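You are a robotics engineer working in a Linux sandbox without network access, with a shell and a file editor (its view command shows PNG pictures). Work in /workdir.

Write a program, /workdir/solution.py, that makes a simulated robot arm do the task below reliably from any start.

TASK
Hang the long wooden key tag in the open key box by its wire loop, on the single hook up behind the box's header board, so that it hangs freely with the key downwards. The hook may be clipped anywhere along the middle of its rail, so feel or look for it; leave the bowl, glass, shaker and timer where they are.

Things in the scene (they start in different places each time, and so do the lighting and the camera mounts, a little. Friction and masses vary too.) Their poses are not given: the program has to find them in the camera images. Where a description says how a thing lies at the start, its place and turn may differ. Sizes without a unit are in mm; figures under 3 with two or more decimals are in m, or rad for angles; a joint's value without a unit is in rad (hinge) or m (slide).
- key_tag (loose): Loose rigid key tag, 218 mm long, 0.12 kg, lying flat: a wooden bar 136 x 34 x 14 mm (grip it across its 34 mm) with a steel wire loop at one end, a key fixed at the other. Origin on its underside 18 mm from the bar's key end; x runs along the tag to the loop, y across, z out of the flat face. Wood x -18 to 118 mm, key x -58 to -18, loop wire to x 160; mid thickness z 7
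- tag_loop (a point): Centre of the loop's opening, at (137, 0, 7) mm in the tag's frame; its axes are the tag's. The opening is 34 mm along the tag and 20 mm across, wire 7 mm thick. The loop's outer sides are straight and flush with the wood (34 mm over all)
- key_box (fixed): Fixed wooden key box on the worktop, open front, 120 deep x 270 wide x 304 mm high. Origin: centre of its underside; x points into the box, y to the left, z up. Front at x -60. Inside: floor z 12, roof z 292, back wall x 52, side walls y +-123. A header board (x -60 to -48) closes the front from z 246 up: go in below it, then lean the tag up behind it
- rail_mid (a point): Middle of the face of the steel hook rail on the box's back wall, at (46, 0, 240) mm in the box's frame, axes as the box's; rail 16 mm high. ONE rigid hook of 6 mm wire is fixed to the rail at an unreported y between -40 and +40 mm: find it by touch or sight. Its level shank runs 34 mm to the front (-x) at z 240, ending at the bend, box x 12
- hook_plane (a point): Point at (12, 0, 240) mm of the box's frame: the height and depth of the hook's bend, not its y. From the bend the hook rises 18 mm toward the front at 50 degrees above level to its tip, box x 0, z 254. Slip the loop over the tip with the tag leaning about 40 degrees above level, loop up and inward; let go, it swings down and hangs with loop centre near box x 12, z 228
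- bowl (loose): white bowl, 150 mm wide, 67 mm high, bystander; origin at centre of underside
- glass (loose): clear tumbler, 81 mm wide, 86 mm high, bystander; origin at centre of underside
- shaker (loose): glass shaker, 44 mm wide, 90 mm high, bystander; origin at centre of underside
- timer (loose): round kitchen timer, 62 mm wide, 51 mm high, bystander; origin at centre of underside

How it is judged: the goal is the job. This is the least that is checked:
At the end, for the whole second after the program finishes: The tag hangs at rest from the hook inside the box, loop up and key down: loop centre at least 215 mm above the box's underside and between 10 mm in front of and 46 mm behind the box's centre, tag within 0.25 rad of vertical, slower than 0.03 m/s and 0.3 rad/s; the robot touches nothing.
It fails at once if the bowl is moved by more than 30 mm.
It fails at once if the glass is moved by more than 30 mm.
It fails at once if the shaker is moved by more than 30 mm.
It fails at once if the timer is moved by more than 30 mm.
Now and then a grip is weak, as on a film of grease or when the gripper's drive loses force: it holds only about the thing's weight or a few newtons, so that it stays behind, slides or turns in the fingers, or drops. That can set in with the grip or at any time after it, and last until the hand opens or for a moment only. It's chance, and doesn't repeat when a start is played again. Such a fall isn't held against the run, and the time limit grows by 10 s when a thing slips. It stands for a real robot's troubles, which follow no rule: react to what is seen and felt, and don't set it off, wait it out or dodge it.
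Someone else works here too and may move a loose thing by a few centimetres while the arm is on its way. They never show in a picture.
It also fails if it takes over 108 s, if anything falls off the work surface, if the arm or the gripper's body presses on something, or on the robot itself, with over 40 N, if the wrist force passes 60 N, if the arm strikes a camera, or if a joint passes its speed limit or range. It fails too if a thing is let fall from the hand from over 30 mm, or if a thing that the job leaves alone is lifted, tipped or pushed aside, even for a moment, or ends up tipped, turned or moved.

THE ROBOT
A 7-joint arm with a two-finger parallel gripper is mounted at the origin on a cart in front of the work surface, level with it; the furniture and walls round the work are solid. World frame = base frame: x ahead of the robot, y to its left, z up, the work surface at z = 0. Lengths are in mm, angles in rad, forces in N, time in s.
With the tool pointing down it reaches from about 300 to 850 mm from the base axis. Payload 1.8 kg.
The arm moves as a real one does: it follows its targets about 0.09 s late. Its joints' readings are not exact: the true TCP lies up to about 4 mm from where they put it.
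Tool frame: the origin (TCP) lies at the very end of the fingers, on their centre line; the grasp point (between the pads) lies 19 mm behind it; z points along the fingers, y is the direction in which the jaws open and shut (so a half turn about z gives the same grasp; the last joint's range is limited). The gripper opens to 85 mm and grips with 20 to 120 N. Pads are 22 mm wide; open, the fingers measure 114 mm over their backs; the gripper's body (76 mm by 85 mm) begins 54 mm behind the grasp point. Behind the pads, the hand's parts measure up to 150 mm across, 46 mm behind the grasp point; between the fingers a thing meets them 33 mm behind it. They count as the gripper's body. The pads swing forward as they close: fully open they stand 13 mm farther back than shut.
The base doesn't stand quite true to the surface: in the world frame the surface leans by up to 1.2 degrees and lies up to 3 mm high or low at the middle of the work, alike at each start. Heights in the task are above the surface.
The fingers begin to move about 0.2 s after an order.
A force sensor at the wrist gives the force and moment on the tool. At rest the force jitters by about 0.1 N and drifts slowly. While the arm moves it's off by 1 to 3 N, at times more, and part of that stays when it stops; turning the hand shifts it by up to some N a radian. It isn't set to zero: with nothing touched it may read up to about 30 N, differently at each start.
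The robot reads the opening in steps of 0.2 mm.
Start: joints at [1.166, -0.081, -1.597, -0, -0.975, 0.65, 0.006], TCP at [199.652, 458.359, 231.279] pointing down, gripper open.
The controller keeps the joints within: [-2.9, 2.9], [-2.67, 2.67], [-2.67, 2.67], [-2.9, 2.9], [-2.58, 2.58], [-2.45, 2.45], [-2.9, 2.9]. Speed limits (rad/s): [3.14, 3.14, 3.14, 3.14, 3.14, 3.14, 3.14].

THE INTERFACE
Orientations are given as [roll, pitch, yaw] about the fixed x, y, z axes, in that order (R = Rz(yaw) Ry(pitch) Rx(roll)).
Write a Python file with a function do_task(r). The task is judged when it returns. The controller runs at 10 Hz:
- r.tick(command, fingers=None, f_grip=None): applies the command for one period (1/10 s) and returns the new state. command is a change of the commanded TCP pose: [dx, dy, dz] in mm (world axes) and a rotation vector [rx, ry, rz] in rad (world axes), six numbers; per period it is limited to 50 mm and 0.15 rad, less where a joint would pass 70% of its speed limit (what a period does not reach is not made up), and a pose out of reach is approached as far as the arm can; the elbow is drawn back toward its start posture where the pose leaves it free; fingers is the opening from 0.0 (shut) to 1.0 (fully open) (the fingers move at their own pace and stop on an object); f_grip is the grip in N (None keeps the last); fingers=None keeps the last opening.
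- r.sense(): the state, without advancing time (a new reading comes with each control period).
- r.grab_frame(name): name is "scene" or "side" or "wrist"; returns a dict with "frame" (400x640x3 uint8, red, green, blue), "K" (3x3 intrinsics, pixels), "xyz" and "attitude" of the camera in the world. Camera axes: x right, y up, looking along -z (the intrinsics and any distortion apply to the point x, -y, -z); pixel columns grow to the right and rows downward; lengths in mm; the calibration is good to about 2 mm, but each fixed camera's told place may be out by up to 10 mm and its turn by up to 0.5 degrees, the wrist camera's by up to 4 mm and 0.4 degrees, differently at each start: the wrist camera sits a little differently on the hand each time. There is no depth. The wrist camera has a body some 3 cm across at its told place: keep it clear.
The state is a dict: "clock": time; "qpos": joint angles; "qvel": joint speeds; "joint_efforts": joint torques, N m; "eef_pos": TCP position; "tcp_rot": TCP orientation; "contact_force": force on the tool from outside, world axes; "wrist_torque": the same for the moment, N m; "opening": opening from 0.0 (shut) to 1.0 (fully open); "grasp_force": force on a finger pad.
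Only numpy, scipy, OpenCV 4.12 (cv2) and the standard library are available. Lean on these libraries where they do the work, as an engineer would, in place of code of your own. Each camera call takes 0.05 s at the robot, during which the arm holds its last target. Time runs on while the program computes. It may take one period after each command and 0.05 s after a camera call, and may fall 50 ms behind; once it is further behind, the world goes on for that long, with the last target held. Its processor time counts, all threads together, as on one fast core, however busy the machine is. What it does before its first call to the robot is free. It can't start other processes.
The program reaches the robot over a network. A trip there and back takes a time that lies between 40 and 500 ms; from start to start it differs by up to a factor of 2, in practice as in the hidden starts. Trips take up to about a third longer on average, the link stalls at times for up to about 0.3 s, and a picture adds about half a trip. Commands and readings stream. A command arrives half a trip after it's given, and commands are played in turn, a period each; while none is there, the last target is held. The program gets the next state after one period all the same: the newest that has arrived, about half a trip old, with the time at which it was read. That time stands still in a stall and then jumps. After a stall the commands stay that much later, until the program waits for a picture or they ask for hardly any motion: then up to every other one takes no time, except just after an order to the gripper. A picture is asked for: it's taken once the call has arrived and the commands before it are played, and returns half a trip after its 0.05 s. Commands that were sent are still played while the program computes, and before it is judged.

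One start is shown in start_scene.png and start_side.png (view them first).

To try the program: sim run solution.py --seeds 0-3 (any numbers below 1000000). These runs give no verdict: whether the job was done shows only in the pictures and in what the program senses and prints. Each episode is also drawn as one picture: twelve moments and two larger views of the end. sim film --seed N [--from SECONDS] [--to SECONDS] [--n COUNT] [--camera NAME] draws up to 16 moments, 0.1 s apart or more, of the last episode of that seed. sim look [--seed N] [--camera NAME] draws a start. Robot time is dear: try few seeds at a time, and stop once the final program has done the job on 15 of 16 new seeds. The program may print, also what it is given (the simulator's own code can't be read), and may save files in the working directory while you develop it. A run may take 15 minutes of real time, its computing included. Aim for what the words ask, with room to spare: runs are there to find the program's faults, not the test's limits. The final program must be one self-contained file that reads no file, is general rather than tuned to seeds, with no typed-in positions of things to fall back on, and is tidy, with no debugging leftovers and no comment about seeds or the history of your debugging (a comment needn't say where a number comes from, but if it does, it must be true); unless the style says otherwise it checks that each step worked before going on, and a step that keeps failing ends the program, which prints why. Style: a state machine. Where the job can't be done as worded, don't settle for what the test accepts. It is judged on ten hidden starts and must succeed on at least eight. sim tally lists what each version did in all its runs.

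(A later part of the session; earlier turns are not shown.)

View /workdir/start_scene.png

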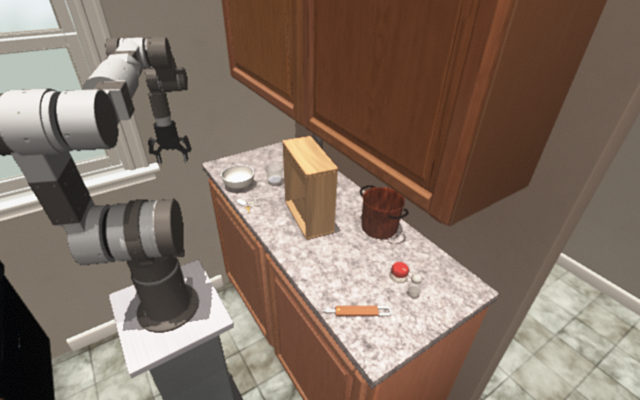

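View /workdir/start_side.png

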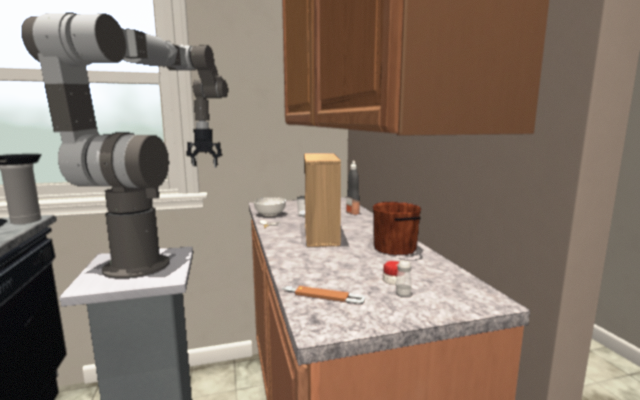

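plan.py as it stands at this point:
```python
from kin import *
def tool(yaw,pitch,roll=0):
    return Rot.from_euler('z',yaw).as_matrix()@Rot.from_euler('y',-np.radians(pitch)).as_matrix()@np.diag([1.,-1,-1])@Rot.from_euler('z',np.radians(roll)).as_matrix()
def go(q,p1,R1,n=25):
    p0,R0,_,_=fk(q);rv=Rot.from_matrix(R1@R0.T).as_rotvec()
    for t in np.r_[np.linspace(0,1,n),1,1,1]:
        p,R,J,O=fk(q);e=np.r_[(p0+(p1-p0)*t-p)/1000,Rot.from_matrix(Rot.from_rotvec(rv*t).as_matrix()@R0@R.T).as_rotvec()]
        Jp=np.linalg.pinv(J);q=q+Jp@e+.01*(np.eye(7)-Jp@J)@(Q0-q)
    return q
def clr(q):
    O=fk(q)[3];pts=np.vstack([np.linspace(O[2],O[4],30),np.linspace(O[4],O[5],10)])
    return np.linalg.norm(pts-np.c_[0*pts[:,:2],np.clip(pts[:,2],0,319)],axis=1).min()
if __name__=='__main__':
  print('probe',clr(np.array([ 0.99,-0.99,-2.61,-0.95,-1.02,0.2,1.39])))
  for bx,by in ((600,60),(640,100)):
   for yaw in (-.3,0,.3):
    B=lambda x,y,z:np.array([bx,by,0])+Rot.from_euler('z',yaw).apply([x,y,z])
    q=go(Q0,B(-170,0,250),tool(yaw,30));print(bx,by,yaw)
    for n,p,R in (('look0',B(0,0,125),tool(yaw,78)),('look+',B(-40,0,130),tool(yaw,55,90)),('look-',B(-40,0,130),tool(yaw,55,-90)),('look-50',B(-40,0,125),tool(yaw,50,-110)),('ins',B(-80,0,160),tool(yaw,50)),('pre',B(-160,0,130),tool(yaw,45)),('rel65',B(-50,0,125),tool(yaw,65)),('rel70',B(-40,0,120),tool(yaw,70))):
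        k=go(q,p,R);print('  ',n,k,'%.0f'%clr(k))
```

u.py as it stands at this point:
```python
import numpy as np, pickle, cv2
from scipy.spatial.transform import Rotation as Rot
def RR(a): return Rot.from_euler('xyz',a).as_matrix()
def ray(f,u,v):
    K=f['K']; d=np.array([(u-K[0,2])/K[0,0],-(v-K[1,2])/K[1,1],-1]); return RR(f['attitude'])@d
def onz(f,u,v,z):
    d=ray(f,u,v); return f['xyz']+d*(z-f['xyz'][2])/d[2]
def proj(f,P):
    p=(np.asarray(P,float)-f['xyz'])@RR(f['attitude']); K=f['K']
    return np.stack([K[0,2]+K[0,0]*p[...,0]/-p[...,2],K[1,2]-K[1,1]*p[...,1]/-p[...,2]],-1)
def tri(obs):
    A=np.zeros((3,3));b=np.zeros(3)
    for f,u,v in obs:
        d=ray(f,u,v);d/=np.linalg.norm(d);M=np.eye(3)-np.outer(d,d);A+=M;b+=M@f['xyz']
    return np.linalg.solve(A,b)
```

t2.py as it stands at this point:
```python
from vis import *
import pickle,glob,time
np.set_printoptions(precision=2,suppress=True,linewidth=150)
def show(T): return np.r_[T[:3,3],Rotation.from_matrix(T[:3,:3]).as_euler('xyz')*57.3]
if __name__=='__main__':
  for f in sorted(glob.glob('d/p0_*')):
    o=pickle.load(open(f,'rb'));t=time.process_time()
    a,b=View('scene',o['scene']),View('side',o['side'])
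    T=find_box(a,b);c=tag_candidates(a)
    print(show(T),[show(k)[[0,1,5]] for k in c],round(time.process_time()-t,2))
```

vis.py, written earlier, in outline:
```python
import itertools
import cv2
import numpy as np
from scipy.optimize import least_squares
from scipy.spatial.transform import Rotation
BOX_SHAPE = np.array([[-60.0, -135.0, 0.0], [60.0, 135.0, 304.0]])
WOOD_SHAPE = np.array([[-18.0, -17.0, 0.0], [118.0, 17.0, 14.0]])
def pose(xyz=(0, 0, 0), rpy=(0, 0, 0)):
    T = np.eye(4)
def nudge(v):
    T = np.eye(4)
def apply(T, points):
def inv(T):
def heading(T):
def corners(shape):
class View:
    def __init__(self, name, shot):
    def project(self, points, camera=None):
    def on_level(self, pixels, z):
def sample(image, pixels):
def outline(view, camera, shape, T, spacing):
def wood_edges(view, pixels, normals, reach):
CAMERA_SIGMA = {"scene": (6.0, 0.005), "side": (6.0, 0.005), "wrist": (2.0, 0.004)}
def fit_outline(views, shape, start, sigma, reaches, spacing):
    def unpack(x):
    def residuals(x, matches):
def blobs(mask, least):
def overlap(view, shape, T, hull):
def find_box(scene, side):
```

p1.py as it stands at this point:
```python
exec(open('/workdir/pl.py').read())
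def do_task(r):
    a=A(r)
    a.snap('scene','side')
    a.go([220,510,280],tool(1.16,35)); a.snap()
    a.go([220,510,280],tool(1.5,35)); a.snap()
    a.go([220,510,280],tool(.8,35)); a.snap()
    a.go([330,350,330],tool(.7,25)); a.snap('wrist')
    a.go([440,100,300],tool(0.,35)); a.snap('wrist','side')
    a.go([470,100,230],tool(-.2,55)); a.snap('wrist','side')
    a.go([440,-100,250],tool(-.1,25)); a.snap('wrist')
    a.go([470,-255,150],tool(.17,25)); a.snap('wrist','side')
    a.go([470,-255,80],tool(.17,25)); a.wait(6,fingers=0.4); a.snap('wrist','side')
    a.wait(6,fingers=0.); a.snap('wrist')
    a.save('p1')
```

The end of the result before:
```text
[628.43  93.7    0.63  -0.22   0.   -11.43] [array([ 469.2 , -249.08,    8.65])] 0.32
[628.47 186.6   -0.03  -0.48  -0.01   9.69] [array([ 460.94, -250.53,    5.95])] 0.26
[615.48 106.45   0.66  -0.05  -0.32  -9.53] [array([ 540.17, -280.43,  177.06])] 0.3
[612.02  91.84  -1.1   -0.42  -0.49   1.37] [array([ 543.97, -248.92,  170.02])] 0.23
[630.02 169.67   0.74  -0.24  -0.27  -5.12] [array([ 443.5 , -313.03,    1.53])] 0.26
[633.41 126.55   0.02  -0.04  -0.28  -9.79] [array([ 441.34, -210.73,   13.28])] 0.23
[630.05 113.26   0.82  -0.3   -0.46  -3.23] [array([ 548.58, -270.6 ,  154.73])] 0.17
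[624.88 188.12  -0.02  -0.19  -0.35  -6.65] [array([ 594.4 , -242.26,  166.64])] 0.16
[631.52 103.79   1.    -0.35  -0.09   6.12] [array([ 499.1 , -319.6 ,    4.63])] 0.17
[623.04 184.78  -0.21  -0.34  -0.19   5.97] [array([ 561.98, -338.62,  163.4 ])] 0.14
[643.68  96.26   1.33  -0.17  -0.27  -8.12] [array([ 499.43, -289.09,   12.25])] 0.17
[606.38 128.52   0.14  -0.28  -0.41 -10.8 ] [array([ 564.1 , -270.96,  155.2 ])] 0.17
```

```bash
cd /workdir; cat > t3.py <<'E'
from plan import *
CT=np.array([70.17,23.34,-143.48]);CR=np.array([[0,.9607,.2776],[1,0,0],[0,.2776,-.9607]])
K=np.array([[293.3,0,319.4],[0,293.3,200.9],[0,0,1]])
for th,roll,yw,cam in [(50,-115,0,(-170,0,220)),(55,-115,0,(-170,0,220)),(55,-105,0,(-170,0,220)),(55,-105,-15,(-170,0,220)),(55,-120,-15,(-170,0,220)),(52,-125,-20,(-170,0,220)),(58,-110,-20,(-170,0,220)),(58,-110,-20,(-150,0,225))]:
    R=tool(np.radians(yw),th,roll);p=cam-R@CT
    f=dict(K=K,xyz=np.array(cam,float),attitude=Rot.from_matrix(R@CR).as_euler('xyz'))
    print(th,roll,yw,'tcp',p,proj(f,[[0,40,254],[0,-40,254],[46,40,240],[46,-40,240]]).round().tolist())
    for bx,by,yaw in ((605,90,.17),(605,90,0),(605,90,-.2),(640,190,-.2)):
        B=lambda v:np.array([bx,by,0])+Rot.from_euler('z',yaw).apply(v)
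        q=go(Q0,B([-170,0,250]),tool(yaw,30));k=go(q,B(p),Rot.from_euler('z',yaw).as_matrix()@R);print('    ',k,round(clr(k)))
E
python3 t3.py
```

```text
50 -115 0 tcp [-54.62 -73.46 134.29] [[692.0, 174.0], [558.0, 336.0], [616.0, 173.0], [526.0, 293.0]]
     [-0.23 -0.69 -2.56  0.62 -0.5   0.03 -2.82] 179
     [ 0.19 -0.56 -2.43 -0.36 -1.   -0.57 -1.55] 211
     [ 0.54 -0.59 -2.54 -0.93 -0.95 -0.25 -0.68] 182
     [ 0.72 -0.3  -2.36 -1.05 -0.83 -0.06 -0.41] 227
55 -115 0 tcp [-47.59 -73.46 144.67] [[639.0, 159.0], [522.0, 311.0], [575.0, 159.0], [494.0, 273.0]]
     [-0.23 -0.77 -2.65  0.79 -0.35  0.11 -2.98] 152
     [ 0.31 -0.63 -2.56 -0.77 -0.93 -0.57 -1.09] 177
     [ 0.59 -0.62 -2.63 -1.13 -0.94 -0.24 -0.46] 160
     [ 0.75 -0.3  -2.42 -1.23 -0.83 -0.04 -0.23] 213
55 -105 0 tcp [-54.98 -73.82 134.11] [[660.0, 99.0], [560.0, 277.0], [590.0, 112.0], [524.0, 243.0]]
     [-0.23 -0.8  -2.69  0.81 -0.31  0.15 -2.83] 140
     [ 0.31 -0.67 -2.62 -0.79 -0.89 -0.53 -0.9 ] 162
     [ 0.61 -0.64 -2.66 -1.15 -0.92 -0.21 -0.25] 149
     [ 0.77 -0.3  -2.45 -1.25 -0.82 -0.03 -0.01] 207
55 -105 -15 tcp [ -78.01 -101.07  134.11] [[762.0, -56.0], [609.0, 184.0], [661.0, -20.0], [568.0, 153.0]]
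     [ 0.23 -0.76 -2.66 -0.73 -0.79 -0.39 -0.96] 150
     [ 0.53 -0.73 -2.71 -1.09 -0.9  -0.18 -0.34] 137
     [ 0.76 -0.52 -2.59 -1.12 -0.99  0.03 -0.  ] 169
     [ 0.87 -0.19 -2.34 -1.13 -0.9   0.18  0.13] 233
55 -120 -15 tcp [ -66.98 -102.6   149.89] [[741.0, 74.0], [566.0, 250.0], [654.0, 80.0], [538.0, 213.0]]
     [ 0.23 -0.7  -2.59 -0.71 -0.84 -0.43 -1.24] 170
     [ 0.51 -0.69 -2.65 -1.07 -0.92 -0.21 -0.64] 154
     [ 0.73 -0.51 -2.55 -1.11 -1.01  0.   -0.31] 180
     [ 0.85 -0.2  -2.31 -1.12 -0.91  0.16 -0.18] 239
52 -125 -20 tcp [ -75.77 -109.71  148.31] [[825.0, 76.0], [598.0, 259.0], [717.0, 79.0], [570.0, 218.0]]
     [ 0.27 -0.69 -2.56 -0.74 -0.85 -0.31 -1.22] 177
     [ 0.53 -0.64 -2.58 -0.99 -0.95 -0.14 -0.73] 174
     [ 0.72 -0.47 -2.48 -1.02 -1.02  0.06 -0.42] 200
     [ 0.84 -0.17 -2.24 -1.02 -0.93  0.21 -0.3 ] 253
58 -110 -20 tcp [ -79.91 -111.45  145.72] [[767.0, -72.0], [591.0, 168.0], [664.0, -40.0], [555.0, 136.0]]
     [ 0.33 -0.83 -2.76 -1.05 -0.76 -0.26 -0.64] 122
     [ 0.61 -0.7  -2.72 -1.2  -0.93 -0.09 -0.22] 134
     [ 0.81 -0.46 -2.56 -1.16 -1.02  0.11  0.03] 177
     [ 0.91 -0.13 -2.3  -1.14 -0.93  0.25  0.13] 241
58 -110 -20 tcp [ -59.91 -111.45  150.72] [[780.0, -97.0], [580.0, 177.0], [661.0, -53.0], [545.0, 141.0]]
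     [ 0.3  -0.73 -2.7  -1.12 -0.68 -0.23 -0.58] 137
     [ 0.55 -0.62 -2.66 -1.24 -0.87 -0.09 -0.21] 149
     [ 0.75 -0.41 -2.53 -1.18 -0.98  0.1   0.02] 187
     [ 0.86 -0.11 -2.27 -1.16 -0.91  0.24  0.11] 247
```

```bash
cd /workdir; cat > t3.py <<'E'
from plan import *
import itertools
CT=np.array([70.17,23.34,-143.48]);CR=np.array([[0,.9607,.2776],[1,0,0],[0,.2776,-.9607]])
K=np.array([[293.3,0,319.4],[0,293.3,200.9],[0,0,1]])
res=[]
for th,roll,yw,cx,cy in itertools.product((48,52,56),(-95,-110,-125,-140),(-20,-10,0,10,20),(-150,-180),(-60,-30,0,30,60)):
    cam=(cx,cy,222)
    R=tool(np.radians(yw),th,roll);p=cam-R@CT
    f=dict(K=K,xyz=np.array(cam,float),attitude=Rot.from_matrix(R@CR).as_euler('xyz'))
    px=proj(f,[[12,40,243],[12,-40,243],[46,40,240],[46,-40,240]])
    m=min((640-px[:,0]).min(),(400-px[:,1]).min(),px[:,1].min(),((px[:,0]-315)*.62+245-px[:,1]).min())
    if m<25 or abs(p[1])>75: continue
    qs=[]
    for bx,by,yaw in ((605,90,.17),(605,90,0),(605,90,-.2)):
        B=lambda v:np.array([bx,by,0])+Rot.from_euler('z',yaw).apply(v)
        q=go(Q0,B([-170,0,250]),tool(yaw,30),8);qs.append(go(q,B(p),Rot.from_euler('z',yaw).as_matrix()@R,12))
    qs=np.array(qs);res.append((-qs[:,2].min(),th,roll,yw,cam,p.round(),round(m),qs[:,2],qs[:,6]))
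res.sort(key=lambda r:r[0])
for r in res[:25]: print(*r[1:])
E
python3 t3.py
```

```text
52 -125 -10 (-180, 30, 222) [-68. -62. 150.] 36 [-2.5  -2.58 -2.49] [-1.69 -0.9  -0.52]
56 -95 20 (-150, -30, 222) [-23. -60. 128.] 56 [-2.45 -2.59 -2.45] [-3.4  -3.17 -0.82]
52 -95 0 (-150, 60, 222) [-47. -12. 120.] 32 [-2.54 -2.6  -2.52] [-2.15 -0.46 -0.  ]
52 -110 0 (-180, 30, 222) [-66. -44. 135.] 37 [-2.61 -2.58 -2.58] [-2.64 -1.   -0.4 ]
56 -125 -20 (-150, 60, 222) [-51. -51. 159.] 30 [-2.61 -2.52 -2.35] [-0.73 -0.45 -0.26]
52 -125 -20 (-180, 60, 222) [-86. -50. 150.] 37 [-2.61 -2.54 -2.37] [-0.94 -0.57 -0.33]
56 -110 0 (-150, 0, 222) [-30. -74. 143.] 33 [-2.61 -2.58 -2.62] [-3.02 -0.92 -0.31]
56 -125 0 (-180, 0, 222) [-49. -71. 159.] 29 [-2.62 -2.56 -2.62] [-3.2  -1.24 -0.64]
52 -110 -10 (-180, 60, 222) [-80. -33. 135.] 50 [-2.62 -2.62 -2.48] [-1.09 -0.48 -0.16]
52 -95 20 (-180, -30, 222) [-59. -63. 120.] 35 [-2.5  -2.64 -2.29] [-3.27 -2.97 -1.06]
52 -95 20 (-180, 0, 222) [-59. -33. 120.] 31 [-2.55 -2.64 -2.42] [-3.19 -2.86 -1.  ]
56 -110 -10 (-150, 30, 222) [-45. -64. 143.] 33 [-2.61 -2.64 -2.53] [-1.03 -0.39 -0.1 ]
56 -125 -10 (-180, 30, 222) [-64. -62. 159.] 42 [-2.58 -2.65 -2.53] [-1.39 -0.73 -0.41]
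56 -110 -10 (-150, 60, 222) [-45. -34. 143.] 26 [-2.65 -2.61 -2.47] [-0.78 -0.3  -0.05]
56 -95 20 (-180, 0, 222) [-53. -30. 128.] 27 [-2.59 -2.66 -2.63] [-3.3  -3.08 -0.61]
52 -95 0 (-180, 60, 222) [-77. -12. 120.] 46 [-2.61 -2.66 -2.57] [-2.14 -0.48  0.  ]
56 -110 10 (-180, 0, 222) [-49. -52. 143.] 25 [-2.65 -2.16 -2.67] [-3.28 -1.44 -0.57]
56 -110 -20 (-150, 60, 222) [-62. -51. 143.] 36 [-2.67 -2.57 -2.39] [-0.43 -0.14  0.05]
52 -95 10 (-180, 30, 222) [-67. -23. 120.] 44 [-2.68 -2.27 -2.63] [-2.81 -1.04 -0.33]
56 -95 10 (-150, 0, 222) [-30. -52. 128.] 51 [-2.6  -2.67 -2.68] [-3.15 -0.11 -0.21]
56 -125 -20 (-180, 60, 222) [-81. -51. 159.] 59 [-2.68 -2.58 -2.4 ] [-0.79 -0.46 -0.25]
56 -95 0 (-150, 60, 222) [-41. -12. 128.] 28 [-2.4  -2.68 -2.56] [-1.18 -0.21  0.16]
56 -95 20 (-180, -30, 222) [-53. -60. 128.] 72 [-2.54 -2.7  -2.54] [-3.37 -3.08 -0.82]
56 -110 0 (-180, 0, 222) [-60. -74. 143.] 52 [-2.7  -2.63 -2.68] [-2.95 -0.97 -0.33]
56 -110 -10 (-180, 30, 222) [-75. -64. 143.] 46 [-2.65 -2.71 -2.58] [-1.13 -0.44 -0.1 ]
```

```bash
cd /workdir; cat > p2.py <<'E'
exec(open('/workdir/vis.py').read())
exec(open('/workdir/pl.py').read())
def hand(xyz,yaw=0,pitch=0,roll=0):
    T=np.eye(4);T[:3,:3]=tool(np.radians(yaw),pitch)@Rot.from_euler('z',np.radians(roll)).as_matrix();T[:3,3]=xyz;return T
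def do_task(r):
    a=A(r)
    def G(T,fix=0,**k):
        a.go(T[:3,3],T[:3,:3],**k)
        for i in range(fix):
            a.wait(7);a.p=a.s['eef_pos'].copy();a.R=RR(a.s['tcp_rot']);a.go(T[:3,3],T[:3,:3])
    def V(): 
        a.snap('wrist');return View('wrist',a.fr[-1][1])
    a.snap('scene','side')
    sc,sd=View('scene',a.fr[0][1]),View('side',a.fr[1][1])
    B=find_box(sc,sd);T=tag_candidates(sc)[0]
    if T[0,0]<0: T=T@pose((100,0,0),(0,0,np.pi))
    G(B@hand((-190,0,290),0,30),v=35,w=.1);V()
    a.wait(1,fingers=0.)
    G(B@hand((-150,0,150),0,35),v=30);V()
    G(B@hand((-75,-35,138),-8,52,-112),w=.1);V()
    G(B@hand((-62,-55,150),-8,52,-125),w=.1);V()
    G(B@hand((-160,0,170),0,30),w=.1);a.wait(1,fingers=.7)
    G(T@hand((20,0,150),0,15),v=35);v1=V()
    G(T@hand((42,0,60),0,8));v2=V()
    T,sh=fit_outline([v1,v2],WOOD_SHAPE,T,[20,20,4,.02,.02,.2],(20,10,4,2),5);print(T.round(3),sh)
    G(T@hand((42,0,12),0,8),fix=1);V()
    f0=a.s['contact_force']
    for i in range(22):
        a.p[2]-=1;a.tick([0,0,-1,0,0,0]);a.wait(5);f=a.s['contact_force']-f0;print(a.p[2].round(1),a.s['eef_pos'].round(1),f.round(1))
        if f[2]>8:break
    a.go(a.p+[0,0,7],a.R);V()
    a.wait(12,fingers=0,f_grip=60);V();print(a.s)
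    a.go(a.p+[0,0,60],a.R);V();print(a.s)
    G(hand((430,-100,140),0,15));V()
    G(B@hand((-170,0,150),0,33));V()
    G(B@hand((-125,0,160),0,45));V();a.snap('side')
    a.save('p2')
E
sim run p2.py --seeds 3; cat > sh.py <<'E'
from u import *
import sys
log,fr=pickle.load(open('d/%s.pk'%sys.argv[1],'rb'))
im=[f['frame'][...,::-1] for n,f,s in fr[2:]]
while len(im)%3: im.append(im[0]*0)
cv2.imwrite('m.png',np.vstack([np.hstack(im[i:i+3]) for i in range(0,len(im),3)]))
E
python3 sh.py p2
```

View /workdir/m.png

```text
seed 3: ran (43.18 s, 0.13 s of it while the program computed)
  peaks (forces smoothed over 0.04 s; joint_speed as a share of its limit): {'wrist_N': 12.29, 'joint_speed': 0.45}; upsets: ['key_tag was moved 25 mm at 15.8 s']
  printed:
    [-0.   0.1  0.1] [ 1.17 -0.08 -1.6   0.   -0.98  0.65  0.01] [4.1 0.1 0.7] 0.3333
    [0.1 1.6 4.5] [ 0.45 -0.88 -2.14 -0.22 -1.13  0.26  0.41] [ 4.2 -0.1  0.3] 3.9
    [0.7 1.  2.1] [ 0.44 -0.83 -2.44 -0.3  -0.96  0.01  0.51] [ 4.8 -0.3  1.3] 5.7583
    [1.4 2.  3.6] [ 0.59 -0.64 -2.6  -0.99 -0.92 -0.27 -0.61] [ 4.  -0.1  0.3] 9.7083
    [-0.9 -1.5 -0.9] [ 0.51 -0.58 -2.53 -0.95 -1.   -0.39 -0.92] [ 4.1  0.3 -0.4] 11.0667
    [-0.7  2.5  1.4] [-0.54 -0.24 -1.93  0.1  -0.9   0.31 -0.39] [ 4.4 -0.3 -0.1] 16.825
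    [1.  0.9 2.6] [-0.48  0.03 -1.85  0.05 -0.79  0.33 -0.33] [ 4.3 -0.1  0.5] 18.575
    [[ 9.85000e-01  1.71000e-01  1.00000e-02  4.31702e+02]
     [-1.71000e-01  9.85000e-01 -2.00000e-02 -2.12400e+02]
     [-1.30000e-02  1.80000e-02  1.00000e+00  7.80000e-02]
     [ 0.00000e+00  0.00000e+00  0.00000e+00  1.00000e+00]] [0.98648649 0.83783784]
    [0.6 1.6 0.5] [-0.47  0.07 -1.91  0.06 -0.75  0.29 -0.33] [ 4.3 -0.6  0. ] 21.0917
    10.5 [ 473.5 -219.6   11.2] [0.1 0.1 0.2]
    9.5 [ 474.  -220.2   11.1] [0.1 0.5 0. ]
    8.5 [ 473.6 -220.     9.5] [ 0.1  0.4 -0.3]
    7.5 [ 473.3 -219.9    8.1] [0.3 0.4 0.2]
    6.5 [ 473.  -219.8    7. ] [0.1 0.2 0.2]
    5.5 [ 473.5 -220.1    6.3] [ 0.1  0.6 -0. ]
    4.5 [ 473.  -219.8    4.9] [ 0.4  0.2 -0. ]
    3.5 [ 473.4 -220.1    4.2] [ 0.1  0.5 -0. ]
    2.5 [ 472.6 -219.7    2.7] [ 0.1  0.3 -0. ]
    1.5 [ 473.4 -219.9    2.1] [-0.1  0.1 -0.3]
    0.5 [ 473.2 -219.9    1. ] [ 0.4 -0.4  1.2]
    -0.5 [ 473.4 -220.     0.8] [-1.4  0.8  5.8]
    -1.5 [ 473.4 -220.     0.6] [-3.1  1.7 11.9]
    [-0.2  0.3 -2.4] [-0.47  0.08 -1.92  0.06 -0.74  0.28 -0.33] [ 4.5 -0.5  0.4] 30.2417
    [0.3 0.1 1.1] [-0.47  0.08 -1.92  0.06 -0.74  0.29 -0.33] [ 3.7 -0.7  1.2] 32.5
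    {'clock': 32.5, 'qpos': array([-0.4745421 ,  0.08002169, -1.91861562,  0.06457454, -0.74055438,
            0.28829105, -0.33106704]), 'qvel': array([ 3.04679661e-04,  6.18459314e-04, -2.92522859e-04,  8.12192003e-05,
            6.05813743e-04,  7.19925490e-05,  3.08039671e-04]), 'joint_efforts': array([  0.90770885, -52.05289665,  40.69805278,  -2.74442583,
            -0.56607736,   0.48563634,   0.14493113]), 'eef_pos': array([ 473.46448637, -219.75252466,    6.61730672]), 'tcp_rot': array([-3.12260907, -0.12617359, -0.1748308 ]), 'contact_force': array([ 3.74231101, -0.70363359,  1.18247753]), 'wrist_torque': array([-0.08089873,  0.16902618, -0.00890037]), 'grasp_force': 61.88312966376543, 'opening': 0.3774121779859485}
    [ 1.6 -0.7  2.8] [-0.47 -0.01 -1.88  0.06 -0.81  0.35 -0.32] [ 4.9 -0.4 -2.1] 33.95
    {'clock': 33.95, 'qpos': array([-0.47435026, -0.01276165, -1.8761374 ,  0.0599312 , -0.80552132,
            0.35323228, -0.32226772]), 'qvel': array([-0.00190316,  0.02168198, -0.04047261,  0.00369145, -0.02674083,
            0.02323289,  0.00127821]), 'joint_efforts': array([  3.12730427, -31.77819241,  37.96698688,  -3.90294721,
            -0.35662375,   0.61475235,   0.34061567]), 'eef_pos': array([ 474.82580786, -220.54377731,   68.32265015]), 'tcp_rot': array([-3.12457688, -0.13092849, -0.17392082]), 'contact_force': array([ 4.94681544, -0.37049428, -2.0500688 ]), 'wrist_torque': array([0.00676604, 0.09278951, 0.0140548 ]), 'grasp_force': 61.595323607325554, 'opening': 0.3774121779859485}
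    [-0.2 -0.9  0.8] [-0.3  -0.49 -2.13  0.08 -0.98  0.27 -0.31] [ 4.3 -0.6 -1.7] 36.1167
    [-1.7  0.9 -0.1] [ 0.44 -0.87 -2.44 -0.26 -1.01  0.03  0.49] [ 5.1 -1.2 -0.5] 38.5583
    [ 0.6 -1.5  1.5] [ 0.51 -0.93 -2.57 -0.48 -0.92 -0.09  0.69] [ 4.6 -0.4 -1.4] 40.1083
    [0.2 0.  0.6] [ 0.52 -0.93 -2.57 -0.48 -0.92 -0.09  0.7 ] [ 4.2 -0.5 -1. ] 41.1583
seed 3 drawn, picture: /workdir/pics/film_16_3.png
1 run
```

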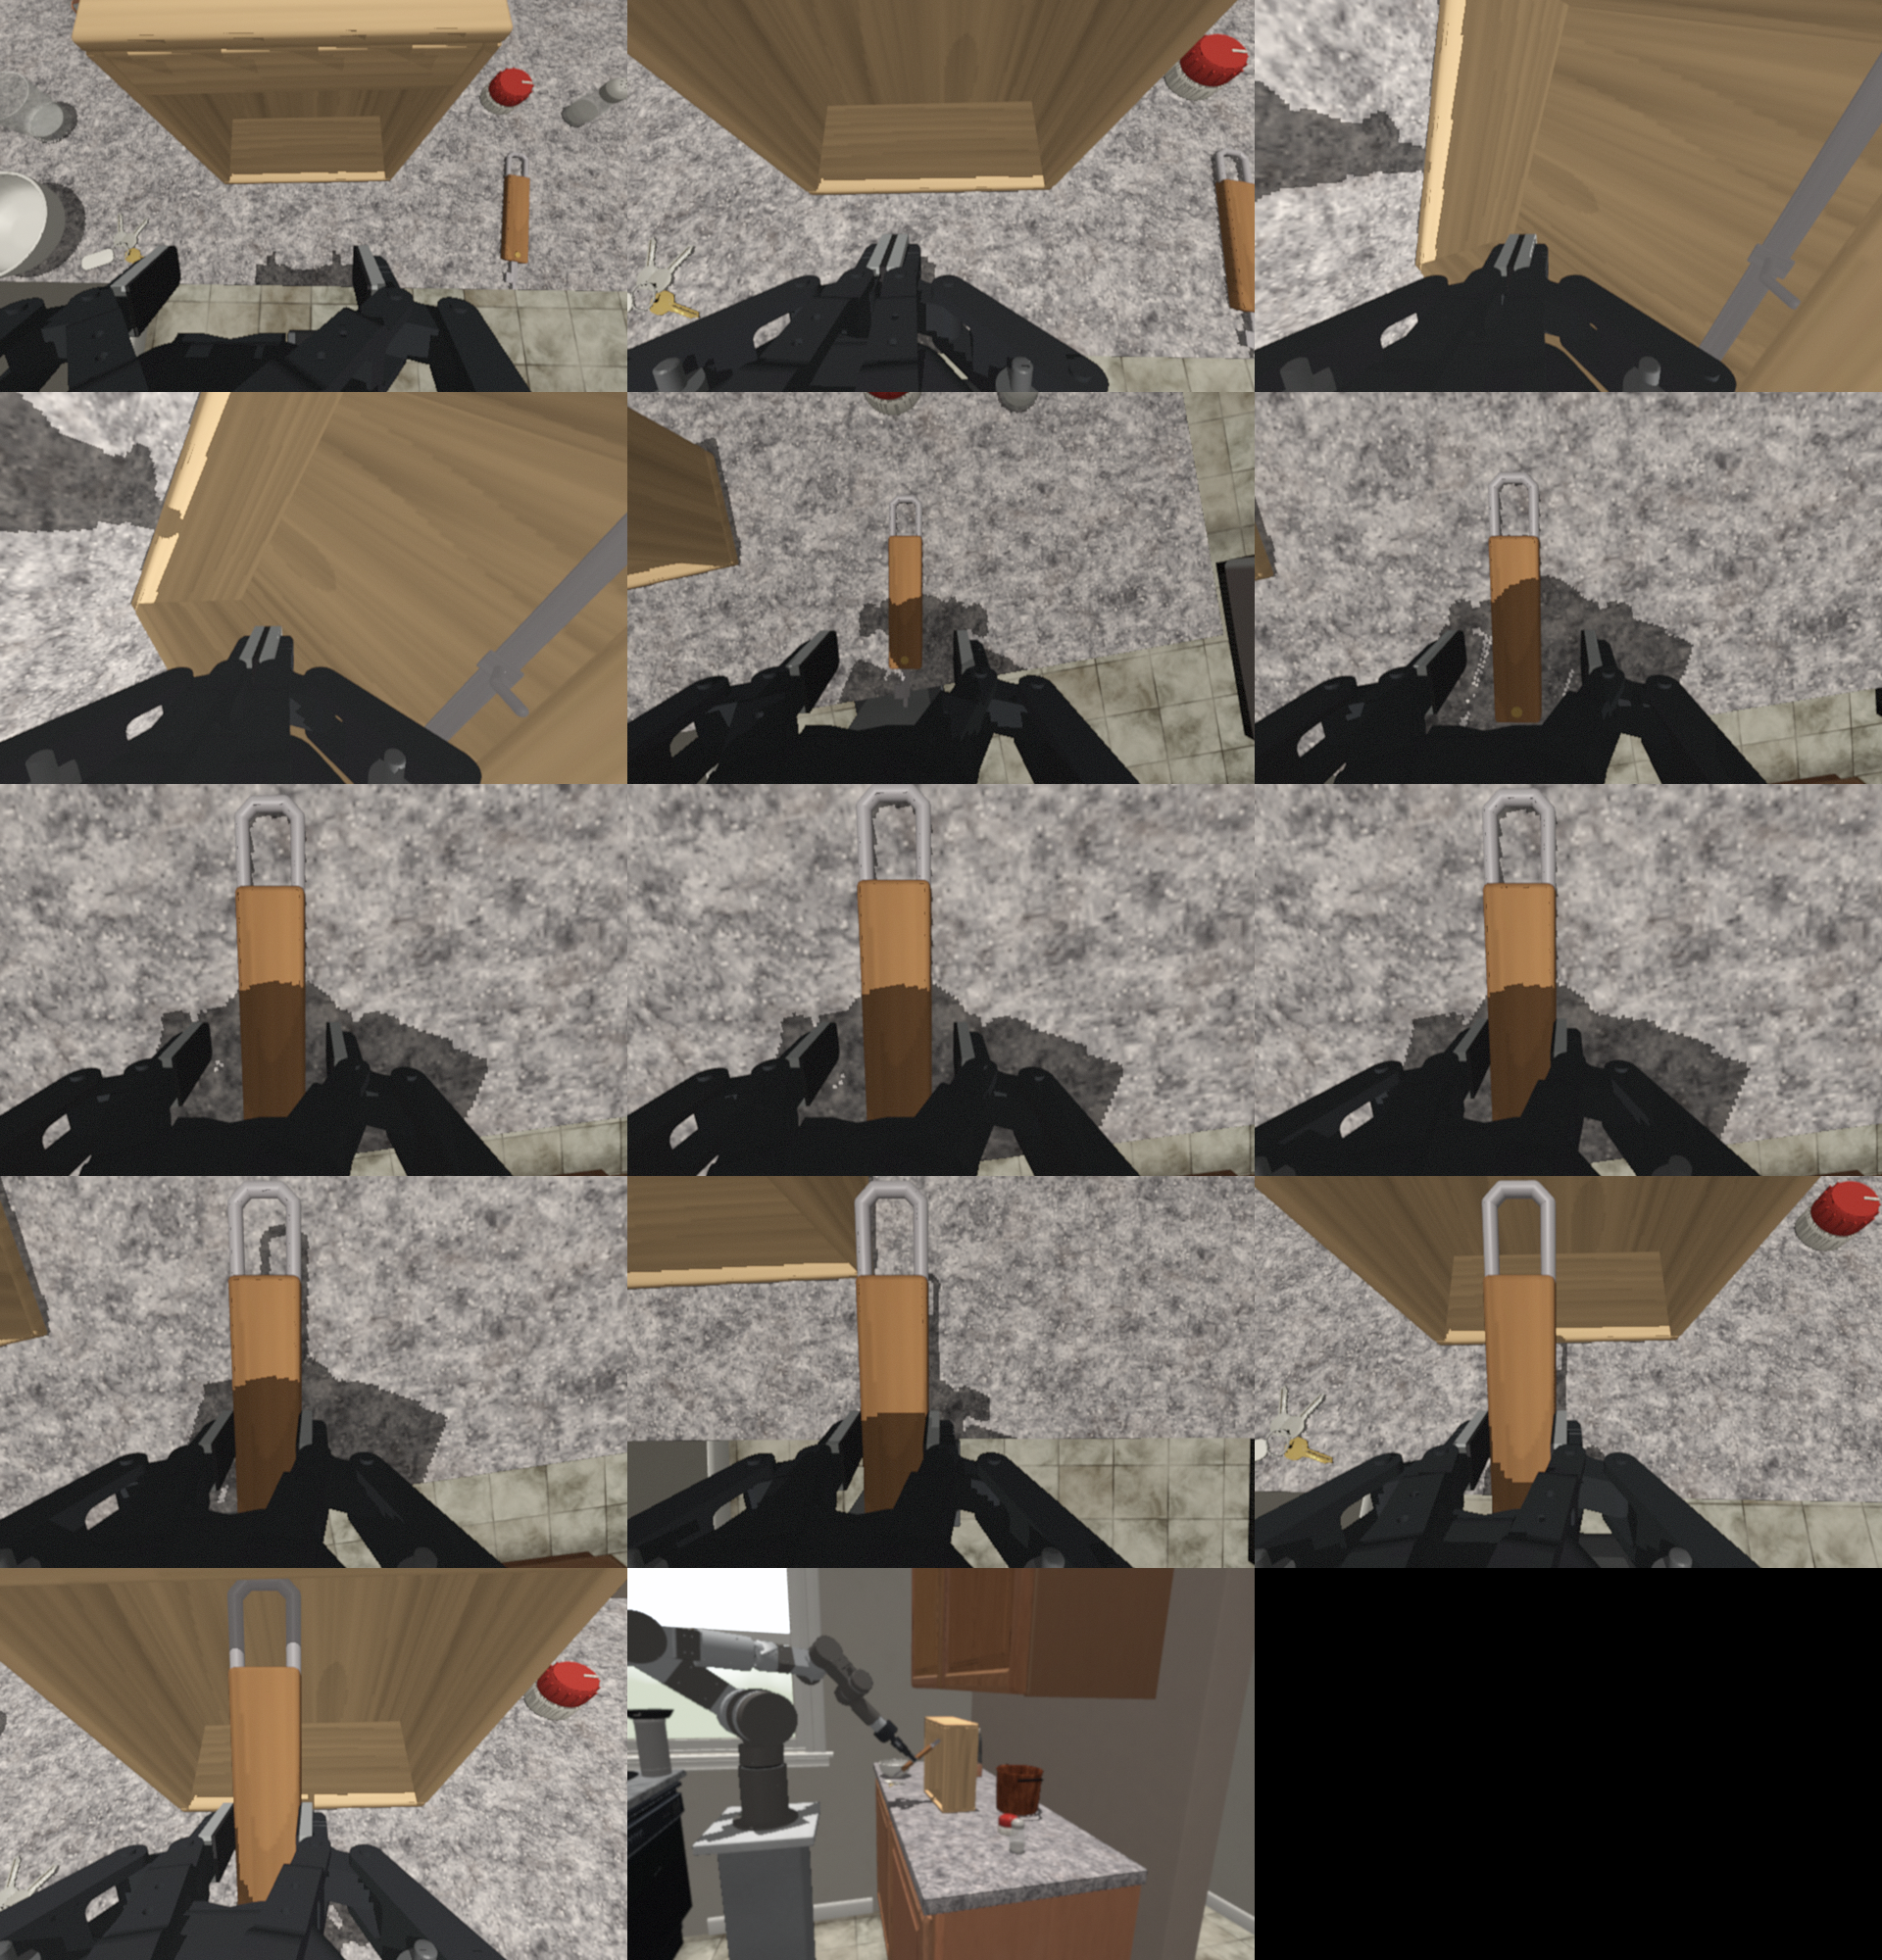

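```bash
cd /workdir; cat > t4.py <<'E'
from t2 import *
import vis
log,fr=pickle.load(open('d/p2.pk','rb'))
V=[View(n,f) for n,f,s in fr]
B=find_box(V[0],V[1]);print(show(B))
for ids in ([2],[3],[4,5],[2,3],[13],[14],[2,3,4,5],[0,1,2,3,4,5]):
    T,sh=fit_outline([V[i] for i in ids],BOX_SHAPE,B,[8,8,4,.015,.015,.03],(20,8,3,2),8);print(ids,show(T),sh)
im=[]
for i in (2,4,5,8,13,14):
    v=V[i];a=cv2.applyColorMap(np.clip(v.sat*350,0,255).astype('u1'),cv2.COLORMAP_JET)
    b=cv2.applyColorMap(np.clip(v.hue*255,0,255).astype('u1'),cv2.COLORMAP_JET);b[v.sat<.15]=0
    c=(v.rgb-4).astype('u1')[...,::-1].copy()
    for p in outline(v,v.T,BOX_SHAPE,T,8)[1]: cv2.circle(c,tuple(p.round().astype(int)),1,(0,255,0),-1)
    for p in v.project(apply(T,[[46,y,z] for y in range(-100,100,5) for z in (232,248)]))[0]: cv2.circle(c,tuple(p.round().astype(int)),1,(0,0,255),-1)
    im.append(np.hstack([a,b,c]))
cv2.imwrite('m.png',np.vstack(im[1:]))
v=V[13]
for n,(y,x) in dict(tag=(150,270),shade=(320,260),wall=(30,150),floor=(120,350),lit=(162,350),loop=(50,240),cnt=(200,400)).items(): print(n,v.rgb[y,x],v.sat[y-1:y+2,x-1:x+2].mean(),v.hue[y-1:y+2,x-1:x+2].mean())
for i in range(8,15): print(fr[i][2]['contact_force'],fr[i][2]['wrist_torque']*1000)
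E
OMP_NUM_THREADS=1 python3 t4.py
```

View /workdir/m.png

```text
[611.94  91.71  -1.09  -0.42  -0.48   1.34]
[2] [610.85  82.93   2.37  -0.9   -0.69   2.28] [0.96]
[3] [609.84  83.32   3.58  -0.95  -0.64   2.38] [0.95]
[4, 5] [609.26  78.71   1.3   -0.74  -0.43   2.44] [0.6  0.71]
[2, 3] [608.8   84.41   1.89  -0.69  -0.45   2.51] [0.96 0.97]
[13] [610.07  83.32   3.49  -0.93  -0.64   2.5 ] [0.88]
[14] [609.35  83.09   3.44  -1.04  -0.62   2.45] [0.79]
[2, 3, 4, 5] [610.09  80.89   3.87  -0.71  -0.37   2.3 ] [0.94 0.97 0.6  0.73]
[0, 1, 2, 3, 4, 5] [611.13  80.84   2.13  -0.75  -0.55   1.92] [0.69 0.94 0.97 0.95 0.6  0.73]
tag [167. 124.  81.] 0.48778355 0.5106987
shade [74. 55. 34.] 0.49343354 0.5035084
wall [87. 72. 53.] 0.36880982 0.59953827
floor [115.  96.  68.] 0.359326 0.5882388
lit [216. 187. 144.] 0.2982701 0.64831245
loop [193. 187. 186.] -0.027072811 -3.9316914
cnt [171. 164. 159.] 0.006649765 0.36541796
[ 4.48 -0.65  0.27] [-12.78  54.26   7.5 ]
[ 4.31 -0.15  0.21] [-2.93 62.46  9.06]
[ 3.81 -0.69  1.24] [-89.01 173.11 -15.15]
[ 4.68 -0.03 -1.22] [ -8.55 114.57  17.56]
[ 4.27 -0.16 -1.07] [-20.34 264.42   9.11]
[ 4.32 -0.18 -0.77] [-23.3  601.38 -12.54]
[ 4.32 -0.68 -0.98] [-28.83 793.06 -17.22]
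```

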